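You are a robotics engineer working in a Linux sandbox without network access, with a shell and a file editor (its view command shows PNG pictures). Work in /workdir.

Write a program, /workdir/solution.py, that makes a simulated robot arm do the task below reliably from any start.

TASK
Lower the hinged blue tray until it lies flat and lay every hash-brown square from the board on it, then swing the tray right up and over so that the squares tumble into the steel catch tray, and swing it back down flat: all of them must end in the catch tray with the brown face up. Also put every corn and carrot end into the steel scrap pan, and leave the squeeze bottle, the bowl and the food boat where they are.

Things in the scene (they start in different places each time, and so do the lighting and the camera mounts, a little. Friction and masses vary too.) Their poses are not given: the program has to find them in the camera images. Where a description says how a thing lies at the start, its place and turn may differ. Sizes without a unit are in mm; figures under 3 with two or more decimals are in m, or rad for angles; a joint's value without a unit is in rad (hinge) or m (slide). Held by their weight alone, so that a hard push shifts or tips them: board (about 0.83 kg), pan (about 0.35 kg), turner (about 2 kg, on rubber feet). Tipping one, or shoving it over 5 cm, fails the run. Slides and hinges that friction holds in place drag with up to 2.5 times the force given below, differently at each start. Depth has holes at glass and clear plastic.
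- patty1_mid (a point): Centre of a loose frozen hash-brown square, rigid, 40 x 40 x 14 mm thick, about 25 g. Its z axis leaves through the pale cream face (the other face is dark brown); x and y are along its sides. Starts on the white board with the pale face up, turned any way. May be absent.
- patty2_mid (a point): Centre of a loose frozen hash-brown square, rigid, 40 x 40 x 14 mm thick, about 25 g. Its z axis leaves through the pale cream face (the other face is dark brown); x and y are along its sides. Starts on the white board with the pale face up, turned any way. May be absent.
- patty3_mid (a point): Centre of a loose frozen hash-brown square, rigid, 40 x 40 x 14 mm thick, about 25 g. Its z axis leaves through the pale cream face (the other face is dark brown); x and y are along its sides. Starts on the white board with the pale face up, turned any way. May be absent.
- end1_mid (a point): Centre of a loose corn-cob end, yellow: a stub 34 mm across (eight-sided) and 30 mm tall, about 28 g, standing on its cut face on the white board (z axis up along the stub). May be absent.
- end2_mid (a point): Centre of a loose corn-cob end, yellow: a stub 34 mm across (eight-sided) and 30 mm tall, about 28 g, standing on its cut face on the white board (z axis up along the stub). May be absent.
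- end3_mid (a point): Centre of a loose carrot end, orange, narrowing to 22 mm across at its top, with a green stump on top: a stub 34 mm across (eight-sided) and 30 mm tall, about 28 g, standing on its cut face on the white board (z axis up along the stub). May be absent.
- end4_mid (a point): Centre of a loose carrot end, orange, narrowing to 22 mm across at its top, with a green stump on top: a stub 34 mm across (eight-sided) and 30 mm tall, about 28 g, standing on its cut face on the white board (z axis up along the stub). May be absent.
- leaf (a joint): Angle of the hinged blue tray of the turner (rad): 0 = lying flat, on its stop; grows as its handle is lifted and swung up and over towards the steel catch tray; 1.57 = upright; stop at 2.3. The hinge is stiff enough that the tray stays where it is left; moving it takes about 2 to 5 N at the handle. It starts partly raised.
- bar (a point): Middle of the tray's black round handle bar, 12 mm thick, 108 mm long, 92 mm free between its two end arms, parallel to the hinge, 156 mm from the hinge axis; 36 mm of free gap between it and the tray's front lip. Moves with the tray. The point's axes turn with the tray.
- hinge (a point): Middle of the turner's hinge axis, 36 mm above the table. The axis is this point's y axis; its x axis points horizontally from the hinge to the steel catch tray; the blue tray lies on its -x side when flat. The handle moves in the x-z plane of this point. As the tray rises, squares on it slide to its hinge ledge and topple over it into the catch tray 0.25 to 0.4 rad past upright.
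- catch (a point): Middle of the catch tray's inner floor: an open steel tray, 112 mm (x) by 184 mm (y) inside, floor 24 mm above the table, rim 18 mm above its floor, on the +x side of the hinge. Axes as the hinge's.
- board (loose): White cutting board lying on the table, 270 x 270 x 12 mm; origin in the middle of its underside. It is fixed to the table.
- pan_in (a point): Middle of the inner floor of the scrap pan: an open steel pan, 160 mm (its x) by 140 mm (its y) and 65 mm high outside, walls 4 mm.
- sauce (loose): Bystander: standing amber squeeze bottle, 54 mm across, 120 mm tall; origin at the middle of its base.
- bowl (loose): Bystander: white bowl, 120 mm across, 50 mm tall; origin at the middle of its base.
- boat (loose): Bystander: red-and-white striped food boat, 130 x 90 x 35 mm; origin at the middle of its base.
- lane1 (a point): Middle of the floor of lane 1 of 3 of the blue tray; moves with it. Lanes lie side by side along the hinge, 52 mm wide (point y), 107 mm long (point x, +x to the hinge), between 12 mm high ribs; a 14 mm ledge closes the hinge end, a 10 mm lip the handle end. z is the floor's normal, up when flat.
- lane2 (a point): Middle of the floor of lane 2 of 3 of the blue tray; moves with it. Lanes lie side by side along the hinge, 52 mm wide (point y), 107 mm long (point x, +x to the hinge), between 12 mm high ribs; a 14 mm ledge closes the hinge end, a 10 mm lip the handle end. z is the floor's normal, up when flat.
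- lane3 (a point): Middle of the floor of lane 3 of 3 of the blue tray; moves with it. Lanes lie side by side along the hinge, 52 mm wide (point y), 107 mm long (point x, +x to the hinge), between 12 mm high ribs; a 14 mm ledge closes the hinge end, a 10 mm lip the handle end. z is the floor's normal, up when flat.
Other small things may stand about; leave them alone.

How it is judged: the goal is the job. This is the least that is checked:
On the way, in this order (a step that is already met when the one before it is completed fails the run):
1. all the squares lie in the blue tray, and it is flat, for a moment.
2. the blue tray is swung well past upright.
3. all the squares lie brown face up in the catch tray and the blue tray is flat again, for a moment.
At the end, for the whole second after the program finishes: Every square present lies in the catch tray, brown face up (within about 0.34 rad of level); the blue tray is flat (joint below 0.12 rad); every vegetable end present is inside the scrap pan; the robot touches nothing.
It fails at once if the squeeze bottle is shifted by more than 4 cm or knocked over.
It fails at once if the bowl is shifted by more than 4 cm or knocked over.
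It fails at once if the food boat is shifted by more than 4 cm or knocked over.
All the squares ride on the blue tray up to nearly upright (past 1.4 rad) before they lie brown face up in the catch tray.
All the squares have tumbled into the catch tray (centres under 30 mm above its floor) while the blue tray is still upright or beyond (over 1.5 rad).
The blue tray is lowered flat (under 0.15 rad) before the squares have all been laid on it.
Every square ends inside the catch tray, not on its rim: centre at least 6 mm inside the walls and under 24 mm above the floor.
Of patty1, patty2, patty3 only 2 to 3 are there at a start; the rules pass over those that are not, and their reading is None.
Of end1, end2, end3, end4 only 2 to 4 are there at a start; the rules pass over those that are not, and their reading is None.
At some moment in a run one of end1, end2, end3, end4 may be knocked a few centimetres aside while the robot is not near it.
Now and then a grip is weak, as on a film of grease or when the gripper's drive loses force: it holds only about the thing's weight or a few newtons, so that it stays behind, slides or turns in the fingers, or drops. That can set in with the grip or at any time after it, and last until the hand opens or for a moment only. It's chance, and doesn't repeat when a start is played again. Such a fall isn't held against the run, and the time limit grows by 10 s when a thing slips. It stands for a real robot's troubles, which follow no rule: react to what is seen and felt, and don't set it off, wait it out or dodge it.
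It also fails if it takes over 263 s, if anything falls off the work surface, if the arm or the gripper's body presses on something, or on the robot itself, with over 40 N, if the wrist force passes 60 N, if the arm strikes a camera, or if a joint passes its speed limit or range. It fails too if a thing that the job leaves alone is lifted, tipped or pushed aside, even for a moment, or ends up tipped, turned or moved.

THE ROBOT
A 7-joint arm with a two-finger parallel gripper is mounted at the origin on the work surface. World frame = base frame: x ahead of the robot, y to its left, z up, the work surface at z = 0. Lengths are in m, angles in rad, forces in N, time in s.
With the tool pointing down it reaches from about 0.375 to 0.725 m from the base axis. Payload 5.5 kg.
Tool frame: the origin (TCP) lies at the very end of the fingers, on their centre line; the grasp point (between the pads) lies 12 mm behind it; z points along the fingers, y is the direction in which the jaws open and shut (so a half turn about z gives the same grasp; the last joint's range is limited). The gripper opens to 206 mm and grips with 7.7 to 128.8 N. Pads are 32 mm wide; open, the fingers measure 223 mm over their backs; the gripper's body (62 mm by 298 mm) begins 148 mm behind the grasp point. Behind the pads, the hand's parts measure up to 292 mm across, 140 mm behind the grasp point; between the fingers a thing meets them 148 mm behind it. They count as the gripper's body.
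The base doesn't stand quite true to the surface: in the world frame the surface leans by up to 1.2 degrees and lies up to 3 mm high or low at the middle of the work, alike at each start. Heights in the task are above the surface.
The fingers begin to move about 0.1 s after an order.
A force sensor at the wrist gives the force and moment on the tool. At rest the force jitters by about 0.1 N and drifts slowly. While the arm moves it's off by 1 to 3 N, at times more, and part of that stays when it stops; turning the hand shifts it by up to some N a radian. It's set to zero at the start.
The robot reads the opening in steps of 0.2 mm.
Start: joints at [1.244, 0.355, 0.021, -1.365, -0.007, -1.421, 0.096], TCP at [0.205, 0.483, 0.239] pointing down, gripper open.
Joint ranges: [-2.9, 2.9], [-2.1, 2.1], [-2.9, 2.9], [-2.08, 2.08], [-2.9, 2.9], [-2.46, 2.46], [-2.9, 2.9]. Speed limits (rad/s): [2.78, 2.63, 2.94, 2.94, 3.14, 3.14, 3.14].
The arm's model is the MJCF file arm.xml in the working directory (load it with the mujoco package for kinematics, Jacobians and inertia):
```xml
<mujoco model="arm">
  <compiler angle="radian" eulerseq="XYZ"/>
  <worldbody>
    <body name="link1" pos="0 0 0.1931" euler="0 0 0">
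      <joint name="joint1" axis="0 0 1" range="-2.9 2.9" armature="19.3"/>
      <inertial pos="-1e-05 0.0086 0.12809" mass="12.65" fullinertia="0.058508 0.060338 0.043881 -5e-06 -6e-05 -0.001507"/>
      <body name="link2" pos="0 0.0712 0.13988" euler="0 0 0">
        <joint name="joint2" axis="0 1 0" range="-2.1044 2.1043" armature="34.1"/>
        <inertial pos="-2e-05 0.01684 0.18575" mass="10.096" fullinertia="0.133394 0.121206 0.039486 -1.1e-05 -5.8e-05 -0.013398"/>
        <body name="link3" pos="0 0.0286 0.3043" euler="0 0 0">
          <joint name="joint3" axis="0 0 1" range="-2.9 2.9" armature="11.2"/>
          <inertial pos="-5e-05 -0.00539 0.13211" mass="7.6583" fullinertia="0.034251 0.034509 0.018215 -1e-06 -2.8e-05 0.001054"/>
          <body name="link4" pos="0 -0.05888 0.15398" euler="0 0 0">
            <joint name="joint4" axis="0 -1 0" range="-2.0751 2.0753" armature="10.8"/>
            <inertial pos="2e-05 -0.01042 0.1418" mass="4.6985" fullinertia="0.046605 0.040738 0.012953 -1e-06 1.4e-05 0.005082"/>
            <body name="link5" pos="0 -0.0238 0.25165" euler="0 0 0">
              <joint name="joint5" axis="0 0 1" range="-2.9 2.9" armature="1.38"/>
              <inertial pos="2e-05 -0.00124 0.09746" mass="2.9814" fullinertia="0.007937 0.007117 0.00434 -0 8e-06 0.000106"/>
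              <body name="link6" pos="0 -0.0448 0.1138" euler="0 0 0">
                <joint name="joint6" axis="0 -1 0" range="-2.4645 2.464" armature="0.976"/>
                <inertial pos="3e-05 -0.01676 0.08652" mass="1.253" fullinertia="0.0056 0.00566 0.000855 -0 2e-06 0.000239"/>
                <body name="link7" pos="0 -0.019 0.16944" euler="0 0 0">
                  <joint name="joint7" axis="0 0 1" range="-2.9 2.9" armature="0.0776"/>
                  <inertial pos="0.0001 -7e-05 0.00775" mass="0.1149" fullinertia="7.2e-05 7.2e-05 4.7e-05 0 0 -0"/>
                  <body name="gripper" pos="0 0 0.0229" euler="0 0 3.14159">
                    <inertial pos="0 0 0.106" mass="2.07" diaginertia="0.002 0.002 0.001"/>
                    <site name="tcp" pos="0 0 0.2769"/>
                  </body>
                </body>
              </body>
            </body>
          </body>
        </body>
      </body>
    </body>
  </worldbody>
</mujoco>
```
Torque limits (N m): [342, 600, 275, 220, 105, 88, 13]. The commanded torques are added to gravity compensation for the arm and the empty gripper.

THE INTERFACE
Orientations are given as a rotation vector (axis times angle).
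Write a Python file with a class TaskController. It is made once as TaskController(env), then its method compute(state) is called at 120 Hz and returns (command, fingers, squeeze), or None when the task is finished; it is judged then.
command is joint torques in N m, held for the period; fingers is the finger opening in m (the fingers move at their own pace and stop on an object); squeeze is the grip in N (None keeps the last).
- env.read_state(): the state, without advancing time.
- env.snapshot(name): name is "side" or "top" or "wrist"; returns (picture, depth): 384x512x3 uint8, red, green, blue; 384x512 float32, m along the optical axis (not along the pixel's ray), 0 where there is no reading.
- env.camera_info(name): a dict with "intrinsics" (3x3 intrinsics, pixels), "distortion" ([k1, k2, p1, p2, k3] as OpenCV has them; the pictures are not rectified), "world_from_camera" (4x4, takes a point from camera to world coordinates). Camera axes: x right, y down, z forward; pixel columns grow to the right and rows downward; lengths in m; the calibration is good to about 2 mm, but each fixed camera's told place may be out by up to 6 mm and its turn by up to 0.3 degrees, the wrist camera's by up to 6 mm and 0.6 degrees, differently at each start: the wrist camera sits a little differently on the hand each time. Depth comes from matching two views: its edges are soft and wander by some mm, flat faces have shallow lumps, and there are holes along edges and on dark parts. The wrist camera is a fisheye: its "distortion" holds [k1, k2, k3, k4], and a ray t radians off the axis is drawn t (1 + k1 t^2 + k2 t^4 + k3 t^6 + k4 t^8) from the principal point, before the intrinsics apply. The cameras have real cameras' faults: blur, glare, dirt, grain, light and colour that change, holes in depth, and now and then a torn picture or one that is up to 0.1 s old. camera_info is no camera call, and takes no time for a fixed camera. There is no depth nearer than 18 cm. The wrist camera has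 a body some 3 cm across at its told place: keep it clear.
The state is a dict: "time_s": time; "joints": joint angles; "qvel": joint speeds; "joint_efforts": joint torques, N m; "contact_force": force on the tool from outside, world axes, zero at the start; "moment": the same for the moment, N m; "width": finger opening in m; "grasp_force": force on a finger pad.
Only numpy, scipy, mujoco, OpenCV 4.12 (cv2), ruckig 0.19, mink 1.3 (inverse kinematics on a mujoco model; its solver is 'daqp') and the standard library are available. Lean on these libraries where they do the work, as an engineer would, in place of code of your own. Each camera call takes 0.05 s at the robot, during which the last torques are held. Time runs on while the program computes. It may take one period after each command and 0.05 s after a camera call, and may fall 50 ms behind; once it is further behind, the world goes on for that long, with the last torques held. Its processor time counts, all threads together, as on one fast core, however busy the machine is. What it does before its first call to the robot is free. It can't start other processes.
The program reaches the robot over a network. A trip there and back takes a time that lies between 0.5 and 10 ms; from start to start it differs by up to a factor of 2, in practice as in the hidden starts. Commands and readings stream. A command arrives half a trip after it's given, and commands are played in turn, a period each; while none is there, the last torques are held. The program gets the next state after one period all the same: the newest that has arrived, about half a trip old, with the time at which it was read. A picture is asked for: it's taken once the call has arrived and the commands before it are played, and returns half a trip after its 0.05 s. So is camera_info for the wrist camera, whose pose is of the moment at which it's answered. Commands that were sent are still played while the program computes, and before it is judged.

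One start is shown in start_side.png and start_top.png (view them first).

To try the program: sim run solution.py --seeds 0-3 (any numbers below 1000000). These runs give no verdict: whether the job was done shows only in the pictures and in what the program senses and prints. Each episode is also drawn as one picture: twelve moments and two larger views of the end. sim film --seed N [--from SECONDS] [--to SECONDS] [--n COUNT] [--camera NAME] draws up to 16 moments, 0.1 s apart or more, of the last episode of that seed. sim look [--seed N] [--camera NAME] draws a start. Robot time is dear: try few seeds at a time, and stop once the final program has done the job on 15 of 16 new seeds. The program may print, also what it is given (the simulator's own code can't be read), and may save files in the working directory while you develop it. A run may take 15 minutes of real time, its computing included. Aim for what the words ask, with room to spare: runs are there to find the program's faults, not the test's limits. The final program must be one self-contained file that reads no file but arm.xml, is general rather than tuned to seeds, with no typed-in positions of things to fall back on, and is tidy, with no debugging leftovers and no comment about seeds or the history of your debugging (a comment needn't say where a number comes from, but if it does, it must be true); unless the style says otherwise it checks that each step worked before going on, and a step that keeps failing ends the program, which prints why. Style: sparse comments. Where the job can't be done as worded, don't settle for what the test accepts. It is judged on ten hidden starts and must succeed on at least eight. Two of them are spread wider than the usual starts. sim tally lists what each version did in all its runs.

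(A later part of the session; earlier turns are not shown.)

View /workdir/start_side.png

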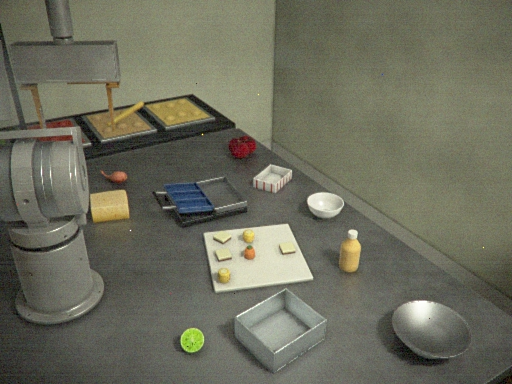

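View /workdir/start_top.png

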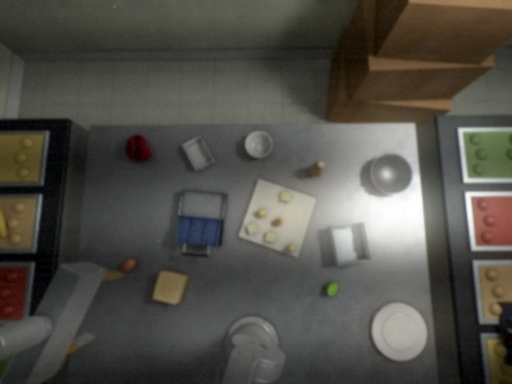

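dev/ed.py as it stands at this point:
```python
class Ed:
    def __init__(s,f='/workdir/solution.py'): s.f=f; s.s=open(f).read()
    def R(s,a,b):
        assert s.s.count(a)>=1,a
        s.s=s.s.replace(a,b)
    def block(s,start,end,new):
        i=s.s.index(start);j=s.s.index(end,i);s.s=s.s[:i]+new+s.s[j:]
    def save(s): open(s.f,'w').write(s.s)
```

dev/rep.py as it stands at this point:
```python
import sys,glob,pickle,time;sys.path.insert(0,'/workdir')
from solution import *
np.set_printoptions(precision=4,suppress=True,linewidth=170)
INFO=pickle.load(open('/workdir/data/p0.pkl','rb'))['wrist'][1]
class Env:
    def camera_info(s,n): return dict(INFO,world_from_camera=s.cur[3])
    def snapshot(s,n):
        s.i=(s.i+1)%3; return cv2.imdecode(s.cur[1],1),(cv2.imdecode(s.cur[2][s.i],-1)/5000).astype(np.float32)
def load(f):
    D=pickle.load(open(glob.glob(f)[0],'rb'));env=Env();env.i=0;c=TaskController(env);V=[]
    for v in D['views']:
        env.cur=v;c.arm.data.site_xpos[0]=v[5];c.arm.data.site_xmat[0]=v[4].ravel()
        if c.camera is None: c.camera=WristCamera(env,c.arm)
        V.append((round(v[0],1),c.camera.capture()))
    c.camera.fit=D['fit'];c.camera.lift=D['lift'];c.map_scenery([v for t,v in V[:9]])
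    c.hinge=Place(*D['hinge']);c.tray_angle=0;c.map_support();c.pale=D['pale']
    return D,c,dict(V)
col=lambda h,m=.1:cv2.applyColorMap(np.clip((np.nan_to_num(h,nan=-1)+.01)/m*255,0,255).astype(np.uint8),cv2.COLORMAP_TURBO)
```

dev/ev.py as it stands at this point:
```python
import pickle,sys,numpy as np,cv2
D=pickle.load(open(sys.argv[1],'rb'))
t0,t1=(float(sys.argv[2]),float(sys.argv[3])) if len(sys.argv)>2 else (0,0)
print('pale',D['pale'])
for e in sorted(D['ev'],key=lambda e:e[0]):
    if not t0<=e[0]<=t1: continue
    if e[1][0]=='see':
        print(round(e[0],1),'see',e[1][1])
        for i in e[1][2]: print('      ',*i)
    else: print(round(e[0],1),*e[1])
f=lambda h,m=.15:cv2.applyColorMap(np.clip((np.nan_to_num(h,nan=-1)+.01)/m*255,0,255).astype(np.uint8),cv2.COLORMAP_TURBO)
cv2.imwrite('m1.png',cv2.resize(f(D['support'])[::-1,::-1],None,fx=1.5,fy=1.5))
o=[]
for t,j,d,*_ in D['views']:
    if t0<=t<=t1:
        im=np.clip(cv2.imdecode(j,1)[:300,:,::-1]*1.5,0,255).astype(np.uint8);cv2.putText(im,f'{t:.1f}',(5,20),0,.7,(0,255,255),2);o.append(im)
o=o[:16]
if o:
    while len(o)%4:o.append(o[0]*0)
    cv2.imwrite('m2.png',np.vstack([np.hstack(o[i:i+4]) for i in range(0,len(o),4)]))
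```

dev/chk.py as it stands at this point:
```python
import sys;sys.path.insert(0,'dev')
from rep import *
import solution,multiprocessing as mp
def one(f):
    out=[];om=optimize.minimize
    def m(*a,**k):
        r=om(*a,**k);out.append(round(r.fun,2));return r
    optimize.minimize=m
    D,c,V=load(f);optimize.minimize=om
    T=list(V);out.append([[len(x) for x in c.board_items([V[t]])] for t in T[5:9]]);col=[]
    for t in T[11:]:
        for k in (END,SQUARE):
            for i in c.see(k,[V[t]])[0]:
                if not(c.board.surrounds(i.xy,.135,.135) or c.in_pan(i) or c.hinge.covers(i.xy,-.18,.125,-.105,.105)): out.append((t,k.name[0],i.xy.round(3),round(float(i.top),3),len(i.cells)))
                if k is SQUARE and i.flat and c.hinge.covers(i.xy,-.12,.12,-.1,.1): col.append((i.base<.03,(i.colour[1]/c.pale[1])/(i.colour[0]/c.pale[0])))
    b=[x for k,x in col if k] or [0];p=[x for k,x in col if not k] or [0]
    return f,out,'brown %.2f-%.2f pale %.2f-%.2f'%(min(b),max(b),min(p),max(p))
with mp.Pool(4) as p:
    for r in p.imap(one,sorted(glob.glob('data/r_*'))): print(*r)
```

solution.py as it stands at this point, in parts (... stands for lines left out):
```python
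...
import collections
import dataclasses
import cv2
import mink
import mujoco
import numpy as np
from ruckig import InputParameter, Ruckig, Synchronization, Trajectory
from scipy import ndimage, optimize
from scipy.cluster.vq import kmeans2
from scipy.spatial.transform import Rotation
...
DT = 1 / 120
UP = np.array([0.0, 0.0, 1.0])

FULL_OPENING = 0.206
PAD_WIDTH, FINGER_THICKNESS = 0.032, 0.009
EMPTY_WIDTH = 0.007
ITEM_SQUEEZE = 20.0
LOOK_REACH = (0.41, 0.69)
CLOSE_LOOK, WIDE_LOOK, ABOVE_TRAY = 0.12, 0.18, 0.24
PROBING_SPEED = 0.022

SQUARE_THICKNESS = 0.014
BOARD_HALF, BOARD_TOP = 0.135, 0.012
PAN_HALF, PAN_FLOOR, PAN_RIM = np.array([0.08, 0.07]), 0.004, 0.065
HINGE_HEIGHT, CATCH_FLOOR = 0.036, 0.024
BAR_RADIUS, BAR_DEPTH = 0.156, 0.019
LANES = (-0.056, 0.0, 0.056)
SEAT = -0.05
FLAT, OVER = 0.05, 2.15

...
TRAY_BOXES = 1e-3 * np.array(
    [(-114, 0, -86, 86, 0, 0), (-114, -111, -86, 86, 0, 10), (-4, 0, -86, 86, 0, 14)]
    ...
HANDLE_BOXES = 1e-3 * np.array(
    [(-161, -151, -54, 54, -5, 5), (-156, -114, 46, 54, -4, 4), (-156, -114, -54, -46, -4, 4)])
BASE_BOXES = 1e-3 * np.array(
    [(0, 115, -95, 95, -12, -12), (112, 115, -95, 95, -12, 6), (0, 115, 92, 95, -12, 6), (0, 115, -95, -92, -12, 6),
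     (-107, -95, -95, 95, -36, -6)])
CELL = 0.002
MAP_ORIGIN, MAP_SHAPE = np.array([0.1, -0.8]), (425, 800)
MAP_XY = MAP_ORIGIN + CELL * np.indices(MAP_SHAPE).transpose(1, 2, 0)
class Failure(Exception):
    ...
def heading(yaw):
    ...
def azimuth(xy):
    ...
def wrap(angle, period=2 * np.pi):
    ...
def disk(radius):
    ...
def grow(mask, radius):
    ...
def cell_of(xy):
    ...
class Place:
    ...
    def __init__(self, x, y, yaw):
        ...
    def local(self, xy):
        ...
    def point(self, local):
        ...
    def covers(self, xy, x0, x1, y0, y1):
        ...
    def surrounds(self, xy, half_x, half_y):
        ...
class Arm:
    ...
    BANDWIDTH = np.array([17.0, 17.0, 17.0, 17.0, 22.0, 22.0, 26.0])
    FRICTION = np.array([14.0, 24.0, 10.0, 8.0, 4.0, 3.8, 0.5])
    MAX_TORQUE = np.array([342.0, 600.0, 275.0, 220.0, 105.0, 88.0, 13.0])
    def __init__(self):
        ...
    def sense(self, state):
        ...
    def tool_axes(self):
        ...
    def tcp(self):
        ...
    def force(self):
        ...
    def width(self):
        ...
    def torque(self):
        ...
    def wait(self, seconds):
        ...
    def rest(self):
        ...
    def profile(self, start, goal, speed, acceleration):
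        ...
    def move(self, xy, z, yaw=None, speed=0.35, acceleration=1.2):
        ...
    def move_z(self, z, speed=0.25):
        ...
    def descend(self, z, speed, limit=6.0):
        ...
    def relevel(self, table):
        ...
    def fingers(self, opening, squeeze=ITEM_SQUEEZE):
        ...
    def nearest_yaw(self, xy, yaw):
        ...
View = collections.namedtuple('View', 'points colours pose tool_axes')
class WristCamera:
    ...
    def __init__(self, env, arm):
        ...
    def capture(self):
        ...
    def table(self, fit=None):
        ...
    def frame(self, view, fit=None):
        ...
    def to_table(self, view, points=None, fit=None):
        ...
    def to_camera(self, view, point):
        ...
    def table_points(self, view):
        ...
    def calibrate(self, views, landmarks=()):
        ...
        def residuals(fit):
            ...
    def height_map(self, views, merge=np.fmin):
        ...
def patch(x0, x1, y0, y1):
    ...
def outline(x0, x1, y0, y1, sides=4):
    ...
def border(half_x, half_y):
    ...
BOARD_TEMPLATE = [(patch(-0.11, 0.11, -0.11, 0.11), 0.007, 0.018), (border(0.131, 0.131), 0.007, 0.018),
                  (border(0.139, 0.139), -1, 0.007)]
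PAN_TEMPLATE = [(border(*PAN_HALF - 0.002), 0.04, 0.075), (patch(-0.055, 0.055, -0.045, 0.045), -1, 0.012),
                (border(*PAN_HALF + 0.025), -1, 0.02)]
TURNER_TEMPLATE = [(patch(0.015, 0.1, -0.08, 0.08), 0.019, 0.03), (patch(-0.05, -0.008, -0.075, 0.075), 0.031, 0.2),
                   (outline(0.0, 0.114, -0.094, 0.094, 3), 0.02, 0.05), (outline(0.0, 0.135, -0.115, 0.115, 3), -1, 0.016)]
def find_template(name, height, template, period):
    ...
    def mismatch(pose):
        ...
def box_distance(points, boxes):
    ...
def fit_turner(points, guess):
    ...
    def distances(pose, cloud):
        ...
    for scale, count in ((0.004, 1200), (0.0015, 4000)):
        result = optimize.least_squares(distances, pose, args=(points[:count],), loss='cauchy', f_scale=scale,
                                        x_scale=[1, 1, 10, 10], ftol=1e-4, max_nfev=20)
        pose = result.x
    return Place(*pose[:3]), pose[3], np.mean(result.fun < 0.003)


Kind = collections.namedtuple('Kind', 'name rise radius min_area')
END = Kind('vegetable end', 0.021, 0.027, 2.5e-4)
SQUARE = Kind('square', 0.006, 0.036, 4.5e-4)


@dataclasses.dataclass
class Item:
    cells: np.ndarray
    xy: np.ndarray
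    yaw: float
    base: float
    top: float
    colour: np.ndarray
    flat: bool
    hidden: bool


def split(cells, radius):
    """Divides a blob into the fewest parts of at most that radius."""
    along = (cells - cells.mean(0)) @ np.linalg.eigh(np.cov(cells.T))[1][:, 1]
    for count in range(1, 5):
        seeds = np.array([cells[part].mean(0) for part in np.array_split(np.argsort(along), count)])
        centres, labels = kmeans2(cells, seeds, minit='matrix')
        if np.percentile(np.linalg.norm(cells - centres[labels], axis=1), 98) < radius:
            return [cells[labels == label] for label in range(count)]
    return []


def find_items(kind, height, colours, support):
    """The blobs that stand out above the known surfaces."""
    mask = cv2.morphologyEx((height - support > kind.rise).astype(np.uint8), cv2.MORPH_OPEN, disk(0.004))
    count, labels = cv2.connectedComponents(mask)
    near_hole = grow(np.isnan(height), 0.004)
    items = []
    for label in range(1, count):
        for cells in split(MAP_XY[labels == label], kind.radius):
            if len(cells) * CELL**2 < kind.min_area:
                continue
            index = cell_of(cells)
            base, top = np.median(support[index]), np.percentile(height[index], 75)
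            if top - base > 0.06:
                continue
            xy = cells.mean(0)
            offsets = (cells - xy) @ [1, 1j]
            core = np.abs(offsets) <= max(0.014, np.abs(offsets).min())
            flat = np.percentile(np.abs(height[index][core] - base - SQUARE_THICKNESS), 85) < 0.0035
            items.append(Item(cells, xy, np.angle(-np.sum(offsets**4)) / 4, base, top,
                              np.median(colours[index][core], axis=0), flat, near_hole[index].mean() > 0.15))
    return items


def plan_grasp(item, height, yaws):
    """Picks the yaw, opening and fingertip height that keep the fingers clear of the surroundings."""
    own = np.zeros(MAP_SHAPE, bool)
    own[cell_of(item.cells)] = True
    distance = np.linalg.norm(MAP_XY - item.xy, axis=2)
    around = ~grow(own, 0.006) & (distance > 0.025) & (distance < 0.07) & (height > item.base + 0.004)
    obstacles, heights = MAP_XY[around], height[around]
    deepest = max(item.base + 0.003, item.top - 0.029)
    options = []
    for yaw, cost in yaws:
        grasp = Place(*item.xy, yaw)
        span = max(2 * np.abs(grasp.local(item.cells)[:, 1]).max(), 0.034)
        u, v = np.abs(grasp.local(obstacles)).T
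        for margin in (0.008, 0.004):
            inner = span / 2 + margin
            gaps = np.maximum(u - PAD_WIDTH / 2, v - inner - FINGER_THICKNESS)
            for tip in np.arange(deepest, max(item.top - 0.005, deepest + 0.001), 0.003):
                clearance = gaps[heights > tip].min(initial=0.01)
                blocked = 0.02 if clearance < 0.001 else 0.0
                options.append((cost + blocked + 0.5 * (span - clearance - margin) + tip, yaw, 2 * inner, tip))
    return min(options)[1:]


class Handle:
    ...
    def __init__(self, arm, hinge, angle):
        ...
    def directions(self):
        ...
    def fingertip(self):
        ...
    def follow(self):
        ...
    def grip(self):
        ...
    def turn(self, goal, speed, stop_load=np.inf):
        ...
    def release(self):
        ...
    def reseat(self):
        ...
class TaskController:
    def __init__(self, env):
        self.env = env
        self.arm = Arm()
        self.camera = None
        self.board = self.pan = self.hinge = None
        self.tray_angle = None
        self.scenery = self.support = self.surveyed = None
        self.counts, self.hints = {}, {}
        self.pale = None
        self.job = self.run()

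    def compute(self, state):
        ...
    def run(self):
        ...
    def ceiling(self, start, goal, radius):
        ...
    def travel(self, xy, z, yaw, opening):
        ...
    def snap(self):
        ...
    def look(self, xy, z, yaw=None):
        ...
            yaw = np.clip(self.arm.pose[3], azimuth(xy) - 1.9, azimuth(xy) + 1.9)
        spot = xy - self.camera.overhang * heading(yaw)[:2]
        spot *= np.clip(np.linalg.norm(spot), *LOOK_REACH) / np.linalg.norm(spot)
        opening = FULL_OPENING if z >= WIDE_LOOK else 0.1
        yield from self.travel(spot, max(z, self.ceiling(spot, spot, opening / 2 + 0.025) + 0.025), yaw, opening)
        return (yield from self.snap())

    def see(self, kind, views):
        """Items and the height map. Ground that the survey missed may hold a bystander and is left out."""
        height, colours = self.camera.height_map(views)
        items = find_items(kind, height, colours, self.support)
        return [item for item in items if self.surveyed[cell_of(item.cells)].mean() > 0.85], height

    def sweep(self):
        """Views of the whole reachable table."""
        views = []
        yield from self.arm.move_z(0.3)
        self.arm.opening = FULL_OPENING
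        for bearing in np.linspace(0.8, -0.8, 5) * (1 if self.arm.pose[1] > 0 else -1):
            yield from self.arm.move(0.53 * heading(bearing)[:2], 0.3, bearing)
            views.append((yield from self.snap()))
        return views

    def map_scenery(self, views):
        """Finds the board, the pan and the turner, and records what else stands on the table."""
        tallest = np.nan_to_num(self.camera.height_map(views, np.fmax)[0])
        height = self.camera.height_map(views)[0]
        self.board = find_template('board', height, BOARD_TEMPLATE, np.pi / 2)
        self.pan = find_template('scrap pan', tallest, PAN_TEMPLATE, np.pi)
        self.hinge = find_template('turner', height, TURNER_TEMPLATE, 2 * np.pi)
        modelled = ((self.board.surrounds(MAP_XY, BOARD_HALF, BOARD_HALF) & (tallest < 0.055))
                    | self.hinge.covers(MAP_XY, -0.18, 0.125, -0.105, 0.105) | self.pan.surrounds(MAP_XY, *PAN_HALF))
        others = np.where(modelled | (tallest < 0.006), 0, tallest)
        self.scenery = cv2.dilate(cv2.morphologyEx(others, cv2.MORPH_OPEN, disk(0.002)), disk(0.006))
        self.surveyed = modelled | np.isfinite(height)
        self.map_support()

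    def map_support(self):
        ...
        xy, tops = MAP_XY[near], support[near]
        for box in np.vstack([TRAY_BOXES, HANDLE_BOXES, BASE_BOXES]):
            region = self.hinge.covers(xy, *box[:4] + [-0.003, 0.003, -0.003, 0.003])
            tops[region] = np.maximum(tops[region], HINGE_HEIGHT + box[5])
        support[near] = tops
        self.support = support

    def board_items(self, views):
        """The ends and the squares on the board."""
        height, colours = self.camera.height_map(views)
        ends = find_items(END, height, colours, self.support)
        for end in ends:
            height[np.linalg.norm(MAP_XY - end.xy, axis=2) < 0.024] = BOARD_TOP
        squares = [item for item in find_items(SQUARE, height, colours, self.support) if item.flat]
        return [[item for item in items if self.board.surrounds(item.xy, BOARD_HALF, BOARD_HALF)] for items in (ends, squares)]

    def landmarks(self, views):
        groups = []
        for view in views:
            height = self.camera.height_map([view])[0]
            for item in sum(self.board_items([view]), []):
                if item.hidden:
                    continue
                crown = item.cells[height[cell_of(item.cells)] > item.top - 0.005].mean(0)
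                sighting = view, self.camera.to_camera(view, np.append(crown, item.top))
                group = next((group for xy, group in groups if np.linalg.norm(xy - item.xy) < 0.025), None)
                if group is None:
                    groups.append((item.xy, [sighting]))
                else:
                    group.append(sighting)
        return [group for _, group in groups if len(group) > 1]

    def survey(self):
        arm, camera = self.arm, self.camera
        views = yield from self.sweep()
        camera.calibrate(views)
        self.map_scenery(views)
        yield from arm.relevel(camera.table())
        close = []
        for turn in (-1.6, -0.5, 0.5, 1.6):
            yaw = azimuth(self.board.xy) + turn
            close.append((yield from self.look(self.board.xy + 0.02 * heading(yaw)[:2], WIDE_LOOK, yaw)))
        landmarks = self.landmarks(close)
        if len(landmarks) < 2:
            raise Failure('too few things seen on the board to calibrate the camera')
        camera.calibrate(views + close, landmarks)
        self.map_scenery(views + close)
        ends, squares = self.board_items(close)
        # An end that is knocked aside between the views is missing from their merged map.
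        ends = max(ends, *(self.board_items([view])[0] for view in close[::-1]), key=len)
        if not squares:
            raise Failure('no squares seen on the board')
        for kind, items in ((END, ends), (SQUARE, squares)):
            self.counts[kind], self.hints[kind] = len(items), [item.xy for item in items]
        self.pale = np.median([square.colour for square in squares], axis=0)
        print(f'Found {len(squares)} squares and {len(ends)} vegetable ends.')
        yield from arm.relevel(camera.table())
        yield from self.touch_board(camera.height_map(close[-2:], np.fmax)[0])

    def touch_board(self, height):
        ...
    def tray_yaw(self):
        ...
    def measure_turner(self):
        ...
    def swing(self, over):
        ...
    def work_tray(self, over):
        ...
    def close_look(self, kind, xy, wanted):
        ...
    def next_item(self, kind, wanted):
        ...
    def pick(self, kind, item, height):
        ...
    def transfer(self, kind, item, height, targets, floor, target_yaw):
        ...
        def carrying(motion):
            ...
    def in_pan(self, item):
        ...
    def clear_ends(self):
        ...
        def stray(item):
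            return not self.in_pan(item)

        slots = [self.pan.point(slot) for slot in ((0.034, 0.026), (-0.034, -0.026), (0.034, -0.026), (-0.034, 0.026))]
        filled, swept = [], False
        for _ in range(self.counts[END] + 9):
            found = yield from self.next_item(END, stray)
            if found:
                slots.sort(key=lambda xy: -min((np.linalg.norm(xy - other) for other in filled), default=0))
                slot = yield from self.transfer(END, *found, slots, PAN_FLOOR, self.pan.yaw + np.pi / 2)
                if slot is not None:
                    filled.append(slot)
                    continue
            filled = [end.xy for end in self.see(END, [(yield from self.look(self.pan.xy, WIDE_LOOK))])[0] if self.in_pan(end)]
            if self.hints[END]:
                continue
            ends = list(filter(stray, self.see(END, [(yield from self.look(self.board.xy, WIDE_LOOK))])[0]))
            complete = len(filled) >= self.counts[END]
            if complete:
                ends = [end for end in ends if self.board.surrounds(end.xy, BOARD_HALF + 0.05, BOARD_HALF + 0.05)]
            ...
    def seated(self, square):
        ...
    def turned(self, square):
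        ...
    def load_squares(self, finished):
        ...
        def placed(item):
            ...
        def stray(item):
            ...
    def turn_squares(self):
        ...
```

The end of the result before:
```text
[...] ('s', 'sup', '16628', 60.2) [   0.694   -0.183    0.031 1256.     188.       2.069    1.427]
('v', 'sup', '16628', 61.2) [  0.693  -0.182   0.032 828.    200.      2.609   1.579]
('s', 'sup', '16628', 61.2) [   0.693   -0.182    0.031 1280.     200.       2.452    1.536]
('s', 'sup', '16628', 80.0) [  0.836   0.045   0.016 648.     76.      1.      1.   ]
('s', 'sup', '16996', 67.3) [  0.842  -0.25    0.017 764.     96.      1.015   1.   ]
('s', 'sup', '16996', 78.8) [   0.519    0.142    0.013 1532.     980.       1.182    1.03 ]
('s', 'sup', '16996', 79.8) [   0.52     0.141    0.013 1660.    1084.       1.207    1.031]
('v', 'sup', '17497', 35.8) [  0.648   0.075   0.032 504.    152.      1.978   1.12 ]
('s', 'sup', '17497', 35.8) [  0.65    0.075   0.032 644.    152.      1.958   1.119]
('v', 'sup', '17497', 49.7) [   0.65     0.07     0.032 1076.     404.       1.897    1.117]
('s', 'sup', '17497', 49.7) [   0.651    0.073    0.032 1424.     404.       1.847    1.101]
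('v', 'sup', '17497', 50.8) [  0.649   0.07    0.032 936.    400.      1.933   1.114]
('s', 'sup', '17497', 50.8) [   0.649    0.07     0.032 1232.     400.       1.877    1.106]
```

```bash
cd /workdir; python - <<'E'
import sys;sys.path.insert(0,'dev')
from ed import Ed
e=Ed();R=e.R;block=e.block
block("@dataclasses.dataclass","def split(",'''@dataclasses.dataclass
class Item:
    cells: np.ndarray
    xy: np.ndarray
    yaw: float
    base: float
    top: float
    colour: np.ndarray  # of its middle
    flat: bool  # its top is that of a square lying flat
    solid: bool  # it has a level top, which the depth smear behind an edge has not
    warm: bool  # cream, yellow, orange or brown
    hidden: bool  # it borders on holes in the depth


''')
block("    near_hole = grow","def plan_grasp",'''    near_hole = grow(np.isnan(height), 0.004)
    level = np.hypot(*np.gradient(cv2.blur(np.nan_to_num(height), (3, 3)), CELL)) < 0.7
    items = []
    for label in range(1, count):
        for cells in split(MAP_XY[labels == label], kind.radius):
            if len(cells) * CELL**2 < kind.min_area:
                continue
            index = cell_of(cells)
            xy, base = cells.mean(0), np.median(support[index])
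            offsets = (cells - xy) @ [1, 1j]
            core = np.abs(offsets) <= max(0.014, np.abs(offsets).min())
            red, green, blue = colours[index].T + 1.0
            items.append(Item(
                cells, xy, yaw=np.angle(-np.sum(offsets**4)) / 4, base=base, top=np.percentile(height[index], 75),
                colour=np.median(colours[index][core], axis=0),
                flat=np.percentile(np.abs(height[index][core] - base - SQUARE_THICKNESS), 85) < 0.0035,
                solid=level[index].sum() * CELL**2 > 6e-5,
                warm=np.percentile(red / blue, 70) > 1.1 and np.median(red / green) > 0.92,
                hidden=near_hole[index].mean() > 0.15))
    return [item for item in items if item.top - item.base < kind.max_height and (item.solid or kind is SQUARE)]


''')
R("'name rise radius min_area'","'name rise max_height radius min_area'")
R("0.021, 0.027, 2.5e-4","0.021, 0.05, 0.027, 2.5e-4");R("0.006, 0.036, 4.5e-4","0.006, 0.06, 0.036, 4.5e-4")
block("    def see(self","    def sweep(",'''    def believable(self, item):
        """Out on the table, only something food-like on ground that the survey saw bare can be a lost item."""
        return self.modelled[cell_of(item.xy)] or (
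            item.solid and item.warm and self.surveyed[cell_of(item.cells)].mean() > 0.85
            and GRASP_REACH[0] < np.linalg.norm(item.xy) < GRASP_REACH[1])

    def see(self, kind, views):
        height, colours = self.camera.height_map(views)
        return list(filter(self.believable, find_items(kind, height, colours, self.support))), height

''')
R("LOOK_REACH = (0.41, 0.69)","LOOK_REACH, GRASP_REACH = (0.41, 0.69), (0.32, 0.8)")
R("""        modelled = ((self.board.surrounds(MAP_XY, BOARD_HALF, BOARD_HALF) & (tallest < 0.055))
                    | self.hinge.covers(MAP_XY, -0.18, 0.125, -0.105, 0.105) | self.pan.surrounds(MAP_XY, *PAN_HALF))
        others = np.where(modelled |""","""        self.modelled = ((self.board.surrounds(MAP_XY, BOARD_HALF, BOARD_HALF) & (tallest < 0.055))
                         | self.hinge.covers(MAP_XY, -0.18, 0.125, -0.105, 0.105) | self.pan.surrounds(MAP_XY, *PAN_HALF))
        others = np.where(self.modelled |""")
R("self.surveyed = modelled | np","self.surveyed = self.modelled | np")
R("self.scenery = self.support = self.surveyed = None","self.scenery = self.support = self.modelled = self.surveyed = None")
block("    def board_items(","    def landmarks(",'''    def near_board(self, item, margin):
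        return self.board.surrounds(item.xy, BOARD_HALF + margin, BOARD_HALF + margin)

    def board_items(self, views):
        """The ends on the board or just knocked off it, and the squares on it."""
        height, colours = self.camera.height_map(views)
        bare = BOARD_TOP * self.board.surrounds(MAP_XY, BOARD_HALF + 0.003, BOARD_HALF + 0.003)
        ends = [end for end in find_items(END, height, colours, bare)
                if self.near_board(end, -0.015) or (self.near_board(end, KNOCK_RANGE) and stands_alone(end, height))]
        for end in ends:
            height[np.linalg.norm(MAP_XY - end.xy, axis=2) < 0.024] = 0
        return ends, [item for item in find_items(SQUARE, height, colours, bare) if item.flat and self.near_board(item, 0)]

''')
R("def plan_grasp(",'''def stands_alone(end, height):
    """Whether a blob is a whole vegetable end, rather than a part of something else."""
    ring = np.abs(np.linalg.norm(MAP_XY - end.xy, axis=2) - 0.032) < 0.004
    return end.warm and 0.026 < end.top - end.base < 0.038 and np.mean(height[ring] > 0.018) < 0.3


def plan_grasp(''')
R("""        if not squares:
""","""        for end in ends:
            self.scenery[(np.linalg.norm(MAP_XY - end.xy, axis=2) < 0.04) & (self.scenery < end.top + 0.012)
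                         & (not self.near_board(end, -0.03))] = 0
        self.map_support()
        if not squares:
""".replace("""        for end in ends:
            self.scenery[(np.linalg.norm(MAP_XY - end.xy, axis=2) < 0.04) & (self.scenery < end.top + 0.012)
                         & (not self.near_board(end, -0.03))] = 0
""","""        for end in ends:
            if not self.near_board(end, -0.02):
                self.scenery[(np.linalg.norm(MAP_XY - end.xy, axis=2) < 0.036) & (self.scenery < end.top + 0.012)] = 0
"""))
R("if self.board.surrounds(end.xy, BOARD_HALF + 0.05, BOARD_HALF + 0.05)]","if self.near_board(end, KNOCK_RANGE)]")
R("BOARD_HALF, BOARD_TOP = 0.135, 0.012","BOARD_HALF, BOARD_TOP = 0.135, 0.012\nKNOCK_RANGE = 0.08")
R("""self.board_items([view])[0] for view in close[::-1]), key=len)""","""self.board_items([view])[0] for view in close[::-1]), key=len)""")
e.save()
E
sed -i "s/if not(c.board.surrounds(i.xy,.135,.135)/if '15083' not in f and not(c.board.surrounds(i.xy,.135,.135)/; s/out.append(round(r.fun,2))/out.append(round(float(r.fun),2))/" dev/chk.py
OMP_NUM_THREADS=1 OPENBLAS_NUM_THREADS=1 python dev/chk.py
python - <<'E'
import sys;sys.path.insert(0,'dev')
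from rep import *
for f,ts in (('data/r_16628*',(38.0,48.6,60.2,61.2)),('data/r_15822*',(35.8,48.6,49.7))):
    D,c,V=load(f)
    for t in ts: print(t,[(i.xy.round(3)) for i in c.board_items([V[t]])[0]])
E
```

```text
data/r_15007_10889.pkl [0.13, 0.07, 0.06, [[2, 3], [2, 3], [2, 3], [2, 3]]] brown 0.00-0.00 pale 0.99-1.00
data/r_15083_10890.pkl [0.13, 0.08, 0.07, [[4, 3], [4, 3], [4, 3], [4, 3]]] brown 0.69-1.28 pale 1.02-1.03
data/r_15553_23126.pkl [0.13, 0.07, 0.06, [[2, 3], [2, 3], [2, 3], [2, 3]]] brown 0.65-0.72 pale 0.99-1.00
data/r_15822_27853.pkl [0.12, 0.07, 0.06, [[2, 2], [2, 2], [2, 2], [2, 2]], (35.8, 'v', array([0.649, 0.075]), 0.032, 149), (35.8, 's', array([0.652, 0.075]), 0.032, 185), (48.6, 'v', array([0.649, 0.071]), 0.032, 269), (48.6, 's', array([0.651, 0.073]), 0.032, 349), (49.7, 'v', array([0.649, 0.07 ]), 0.032, 228), (49.7, 's', array([0.649, 0.071]), 0.032, 301)] brown 0.65-0.88 pale 1.01-1.01
data/r_15830_27852.pkl [0.13, 0.06, 0.08, [[3, 2], [3, 2], [3, 2], [3, 2]]] brown 0.68-0.70 pale 1.01-1.02
data/r_15845_27856.pkl [0.13, 0.06, 0.03, [[3, 2], [3, 2], [3, 2], [3, 2]]] brown 0.67-0.73 pale 1.01-1.01
data/r_16266_14174.pkl [0.13, 0.07, 0.03, [[3, 2], [3, 2], [3, 2], [3, 2]]] brown 0.67-0.72 pale 1.00-1.01
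data/r_16535_20552.pkl [0.12, 0.07, 0.1, [[2, 2], [2, 2], [2, 2], [2, 2]]] brown 0.66-0.73 pale 0.99-0.99
data/r_16553_20549.pkl [0.18, 0.06, 0.07, [[2, 2], [2, 2], [2, 2], [2, 2]]] brown 0.67-0.73 pale 1.00-1.00
data/r_16596_20547.pkl [0.16, 0.07, 0.05, [[3, 3], [3, 3], [3, 3], [3, 3]]] brown 0.66-0.71 pale 1.02-1.03
data/r_16628_20553.pkl [0.13, 0.05, 0.09, [[3, 3], [3, 3], [3, 3], [3, 3]], (38.0, 'v', array([ 0.693, -0.183]), 0.032, 175), (38.0, 's', array([ 0.699, -0.184]), 0.029, 372), (48.6, 'v', array([ 0.692, -0.183]), 0.032, 192), (48.6, 's', array([ 0.697, -0.181]), 0.029, 374), (60.2, 'v', array([ 0.692, -0.182]), 0.033, 200), (60.2, 's', array([ 0.694, -0.183]), 0.031, 314), (61.2, 'v', array([ 0.693, -0.182]), 0.032, 207), (61.2, 's', array([ 0.693, -0.182]), 0.031, 320)] brown 0.63-0.69 pale 1.00-1.01
data/r_16996_8989.pkl [0.17, 0.06, 0.06, [[2, 2], [2, 2], [2, 2], [2, 2]], (78.8, 's', array([0.519, 0.142]), 0.013, 383), (79.8, 's', array([0.52 , 0.141]), 0.013, 415)] brown 0.67-0.73 pale 1.00-1.01
data/r_17269_14696.pkl [0.11, 0.07, 0.1, [[2, 2], [2, 2], [2, 2], [2, 2]]] brown 0.66-0.74 pale 0.99-0.99
data/r_17497_19650.pkl [0.12, 0.07, 0.06, [[2, 2], [2, 2], [2, 2], [2, 2]], (35.8, 'v', array([0.648, 0.075]), 0.032, 126), (35.8, 's', array([0.65 , 0.075]), 0.032, 161), (49.7, 'v', array([0.65, 0.07]), 0.032, 269), (49.7, 's', array([0.651, 0.073]), 0.032, 356), (50.8, 'v', array([0.649, 0.07 ]), 0.032, 234), (50.8, 's', array([0.649, 0.07 ]), 0.032, 308)] brown 0.64-1.01 pale 0.68-1.01
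38.0 [array([ 0.407, -0.183]), array([ 0.426, -0.122]), array([ 0.693, -0.183])]
48.6 [array([ 0.407, -0.183]), array([ 0.692, -0.183])]
60.2 [array([ 0.692, -0.182])]
61.2 [array([ 0.693, -0.182])]
35.8 [array([0.649, 0.075])]
48.6 [array([0.649, 0.071])]
49.7 [array([0.649, 0.07 ])]
```

```bash
cd /workdir; python - <<'E'
import sys;sys.path.insert(0,'dev')
from ed import Ed
e=Ed();R=e.R;block=e.block
block("        ends, squares = self.board_items(close)","        if not squares:","""        ends, squares = self.board_items(close)
        # An end that is knocked aside meanwhile is missing from the merged views, and must not count as scenery.
        sightings = [ends] + [self.board_items([view])[0] for view in close[::-1]]
        ends = max(sightings, key=len)
        for end in sum(sightings, []):
            if not self.near_board(end, -0.02):
                self.scenery[(np.linalg.norm(MAP_XY - end.xy, axis=2) < 0.036) & (self.scenery < end.top + 0.012)] = 0
        self.map_support()
""")
e.save()
E
cat > dev/fault2.py <<'E'

_T2=TaskController
class TaskController(_T2):
    def __init__(s,env):
        super().__init__(env); s.n={END:0,SQUARE:0}
    def transfer(s,kind,item,height,targets,floor,yaw):
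        k=(kind.name[0],s.n[kind]); s.n[kind]+=1
        if k==('v',0):
            d=s.pan.local(s.board.xy); targets=[s.pan.point((0.0,np.sign(d[1])*.093))]; floor=.004; yaw=s.pan.yaw+np.pi/2; print('INJECT by pan')
        if k==('s',0): targets=[s.hinge.point((-.05,-.04))]; floor=.05; print('INJECT rib')
        if k==('s',2): targets=[s.hinge.point((.008,0.0))]; floor=.052; print('INJECT ledge')
        if k==('s',4): yaw+=.75; floor=.05; print('INJECT 45')
        return (yield from super().transfer(kind,item,height,targets,floor,yaw))
E
cat solution.py dev/tail.py dev/fault2.py > dev/f4.py; sim run dev/f4.py --seeds 3; python dev/ev.py $(ls -t data/r_*|head -1) 70 150 | cut -c1-150
```

View /workdir/m2.png

```text
seed 3: ran (186.17 s, 3.88 s of it while the program computed)
  peaks (forces smoothed over 0.04 s; joint_speed as a share of its limit): {'wrist_N': 17.81, 'joint_speed': 0.59}
  printed:
    [  15.1] Found 3 squares and 2 vegetable ends.
    [  22.6] fit [ 0.0036  0.0042  0.0036 -0.0007  0.0005 -0.0178 -0.0023  0.0029] lift -0.0025 board [ 0.6013 -0.0161] pan [ 0.4092 -0.3812]
    [  26.3] turner [0.5047 0.3216] 6.2838 0.348 0.96
    [  37.1] turner [0.5047 0.3213] 6.2827 0.004 0.97
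    [  38.7] INJECT by pan
    [  77.0] Lost hold of a vegetable end; looking for it.
    [  81.7] Lost hold of a vegetable end; looking for it.
    [  86.4] Lost hold of a vegetable end; looking for it.
    [ 105.2] INJECT rib
    [ 121.9] INJECT ledge
    [ 139.9] INJECT 45
    [ 142.6] Lost hold of a square; looking for it.
    [ 148.5] Lost hold of a square; looking for it.
    [ 154.4] Lost hold of a square; looking for it.
    [ 160.4] Lost hold of a square; looking for it.
    [ 165.3] Lost hold of a square; looking for it.
    [ 171.3] Lost hold of a square; looking for it.
    [ 177.2] Lost hold of a square; looking for it.
    [ 183.2] Lost hold of a square; looking for it.
    [ 183.2] Stopped: a square cannot be laid in the tray.
    /workdir/data/r_17997_25571.pkl
seed 3 drawn, picture: /workdir/pics/film_19_3.png
1 run
pale [108. 104.  87.]
71.6 see vegetable end
       [ 0.3732 -0.4043] 0.43 0.004 0.034 [132.  117.5  71.5] False False 159 [-0.1312 -0.7256]
       [ 0.42   -0.2884] 0.17 0.0 0.0304 [133. 123.  76.] False False 156 [-0.0844 -0.6097]
74.4 see vegetable end
       [ 0.4199 -0.2875] -0.15 0.0 0.0305 [147. 134.  84.] False False 193 [-0.0846 -0.6087]
74.4 transfer vegetable end [ 0.41986528 -0.28745078] None 77.0083
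77.0 Lost hold of a vegetable end; looking for it.
78.0 see vegetable end
       [ 0.3733 -0.4027] -0.64 0.004 0.0345 [142.  125.   72.5] False False 215 [-0.131 -0.724]
       [ 0.4193 -0.2862] 0.05 0.0 0.0305 [151. 141.  95.] False False 194 [-0.0852 -0.6075]
79.1 see vegetable end
       [ 0.4202 -0.2873] -0.17 0.0 0.0304 [145. 134.  80.] False False 183 [-0.0842 -0.6086]
79.1 transfer vegetable end [ 0.42019672 -0.28727869] None 81.7083
81.7 Lost hold of a vegetable end; looking for it.
82.7 see vegetable end
       [ 0.3727 -0.4022] -0.61 0.004 0.0346 [143.  126.5  73. ] False False 219 [-0.1317 -0.7235]
       [ 0.4196 -0.2867] 0.16 0.0 0.0307 [151. 143.  97.] False False 175 [-0.0849 -0.6079]
83.8 see vegetable end
       [ 0.4203 -0.2875] -0.11 0.0 0.0305 [146. 135.  83.] False False 187 [-0.0842 -0.6088]
83.8 transfer vegetable end [ 0.42027807 -0.28746524] None 86.4167
86.4 Lost hold of a vegetable end; looking for it.
87.4 see vegetable end
       [ 0.3726 -0.4023] -0.56 0.004 0.0345 [140. 125.  73.] False False 219 [-0.1317 -0.7236]
       [ 0.4193 -0.2868] 0.05 0.0 0.0306 [151.5 142.   98.5] False False 193 [-0.0851 -0.6081]
88.5 see vegetable end
       [ 0.4199 -0.2869] -0.08 0.0 0.0306 [145.  133.5  82. ] False False 193 [-0.0845 -0.6082]
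88.5 transfer vegetable end [ 0.41989637 -0.28692228] [ 0.44562512 -0.35867285] 98.9167
99.8 see vegetable end
       [ 0.3731 -0.4031] -0.76 0.004 0.0346 [151. 134.  78.] False False 206 [-0.1313 -0.7245]
       [ 0.4451 -0.3604] -0.26 0.004 0.0346 [152.  137.   82.5] False False 229 [-0.0593 -0.6817]
101.7 see vegetable end
103.8 see square
105.2 see square
       [0.5187 0.0999] -0.15 0.012 0.0261 [125. 121. 101.] True False 415 [ 0.014  -0.2214]
       [ 0.5455 -0.025 ] 0.65 0.012 0.0263 [126. 121. 101.] True True 170 [ 0.0409 -0.3462]
105.2 INJECT rib
105.2 transfer square [0.51866024 0.09986988] [0.45472389 0.28127875] 111.4417
112.2 see square
       [0.454  0.2702] -0.04 0.036 0.0588 [112. 108.  90.] False False 428 [-0.0508 -0.0511]
113.1 see square
       [0.4531 0.27  ] 0.0 0.036 0.059 [121. 115.  97.] False False 436 [-0.0516 -0.0513]
113.1 transfer square [0.45312385 0.2699633 ] [0.45471593 0.26527876] 119.3917
120.2 see square
       [0.455  0.2674] -0.02 0.036 0.0504 [124. 119. 100.] True False 434 [-0.0497 -0.0539]
121.9 see square
       [ 0.4848 -0.0795] -0.19 0.012 0.026 [122. 117.  99.] True False 427 [-0.0198 -0.4008]
       [ 0.5568 -0.0262] -0.15 0.012 0.0262 [126. 121. 101.] True False 437 [ 0.0523 -0.3475]
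121.9 INJECT ledge
121.9 transfer square [ 0.55683753 -0.02623341] [0.51274379 0.32124988] 128.775
129.6 see square
       [0.4547 0.2668] -0.0 0.036 0.0504 [123. 118.  99.] True False 441 [-0.05   -0.0544]
       [0.5228 0.3188] 0.05 0.024 0.0576 [134. 128. 106.] False False 384 [ 0.018  -0.0024]
130.5 see square
       [0.4549 0.2682] -0.01 0.036 0.0504 [127. 122. 102.] True False 432 [-0.0498 -0.0531]
       [0.5224 0.3186] 0.15 0.024 0.0581 [137.5 132.  110. ] False False 361 [ 0.0176 -0.0027]
130.5 transfer square [0.52236011 0.31858726] [0.45477167 0.37727874] 136.8833
137.9 see square
       [0.4681 0.2679] -0.0 0.036 0.0504 [125. 121. 101.] True False 437 [-0.0366 -0.0533]
       [0.4571 0.3793] 0.77 0.036 0.0763 [82.5 62.5 68. ] False True 171 [-0.0476  0.058 ]
       [0.5132 0.2599] -0.77 0.024 0.0478 [45. 54. 73.] False False 163 [ 0.0085 -0.0614]
       [0.5126 0.315 ] -0.77 0.024 0.0473 [46. 53. 74.] False False 161 [ 0.0079 -0.0062]
       [0.5122 0.3764] -0.78 0.024 0.0471 [50. 58. 80.] False False 161 [0.0075 0.0551]
138.8 see square
       [0.4689 0.2679] -0.01 0.036 0.0502 [116. 111.  93.] True False 414 [-0.0358 -0.0534]
       [0.4569 0.379 ] 0.77 0.036 0.0761 [73. 50. 64.] False False 173 [-0.0478  0.0578]
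       [0.5132 0.2599] -0.77 0.024 0.0477 [45. 54. 73.] False False 163 [ 0.0085 -0.0614]
       [0.5125 0.3153] -0.78 0.024 0.0454 [14. 23. 44.] False False 159 [ 0.0078 -0.006 ]
       [0.5122 0.3764] -0.78 0.024 0.0464 [45. 49. 67.] False False 161 [0.0075 0.0551]
139.9 see square
       [0.4678 0.2686] 0.0 0.036 0.0505 [136. 131. 110.] True False 421 [-0.0369 -0.0527]
       [0.5127 0.2607] -0.77 0.024 0.0482 [32.5 41.5 61.5] False False 137 [ 0.008  -0.0606]
       [0.5123 0.3093] -0.77 0.024 0.0487 [20.5 28.  47. ] False False 131 [ 0.0075 -0.0119]
       [0.512 0.362] -0.79 0.024 0.0489 [56. 67. 95.] False False 130 [0.0072 0.0407]
139.9 INJECT 45
139.9 transfer square [0.51267153 0.26067153] None 142.625
142.6 Lost hold of a square; looking for it.
143.8 see square
       [0.4682 0.2683] -0.03 0.036 0.0503 [122. 117.  98.] True False 440 [-0.0366 -0.053 ]
       [0.4572 0.3804] 0.78 0.036 0.0764 [80. 62. 63.] False True 171 [-0.0476  0.0592]
       [0.5132 0.2597] -0.77 0.024 0.0478 [43. 52. 71.] False False 162 [ 0.0085 -0.0616]
       [0.5127 0.3148] -0.76 0.024 0.0474 [45. 52. 73.] False False 163 [ 0.0079 -0.0064]
       [0.5124 0.3759] -0.78 0.024 0.0475 [48. 56. 78.] False False 163 [0.0076 0.0546]
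144.7 see square
       [0.4686 0.2682] 0.0 0.036 0.0502 [116. 112.  93.] True False 417 [-0.0361 -0.053 ]
       [0.4572 0.3799] 0.78 0.036 0.0762 [75.  58.  62.5] False False 167 [-0.0476  0.0587]
       [0.5132 0.2597] -0.77 0.024 0.0477 [43. 52. 71.] False False 162 [ 0.0085 -0.0616]
       [0.5127 0.3148] -0.76 0.024 0.0462 [38.  45.  66.5] False False 163 [ 0.0079 -0.0064]
       [0.5124 0.3759] -0.78 0.024 0.047 [47. 52. 73.] False False 163 [0.0076 0.0546]
145.8 see square
       [0.468 0.269] -0.0 0.036 0.0505 [134. 129. 108.] True False 412 [-0.0367 -0.0523]
       [0.5126 0.2621] 0.78 0.024 0.0487 [23. 28. 41.] False False 139 [ 0.0078 -0.0591]
       [0.5123 0.3124] -0.77 0.024 0.0485 [41. 49. 62.] False False 137 [ 0.0076 -0.0088]
       [0.512  0.3661] -0.78 0.024 0.0488 [58.  68.5 87. ] False False 137 [0.0073 0.0449]
145.8 transfer square [0.51256115 0.26214388] None 148.5417
148.5 Lost hold of a square; looking for it.
149.7 see square
       [0.468  0.2681] -0.01 0.036 0.0503 [126. 121. 101.] True False 442 [-0.0368 -0.0532]
       [0.4569 0.38  ] 0.77 0.036 0.0763 [82.5 67.  62. ] False True 164 [-0.0479  0.0588]
       [0.513  0.2622] 0.77 0.024 0.0482 [40.5 47.  67. ] False False 162 [ 0.0083 -0.059 ]
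       [0.5126 0.3165] -0.75 0.024 0.0473 [47. 53. 73.] False False 161 [ 0.0079 -0.0048]
       [0.5122 0.3774] -0.77 0.024 0.0473 [54. 61. 82.] False False 157 [0.0074 0.0561]
```

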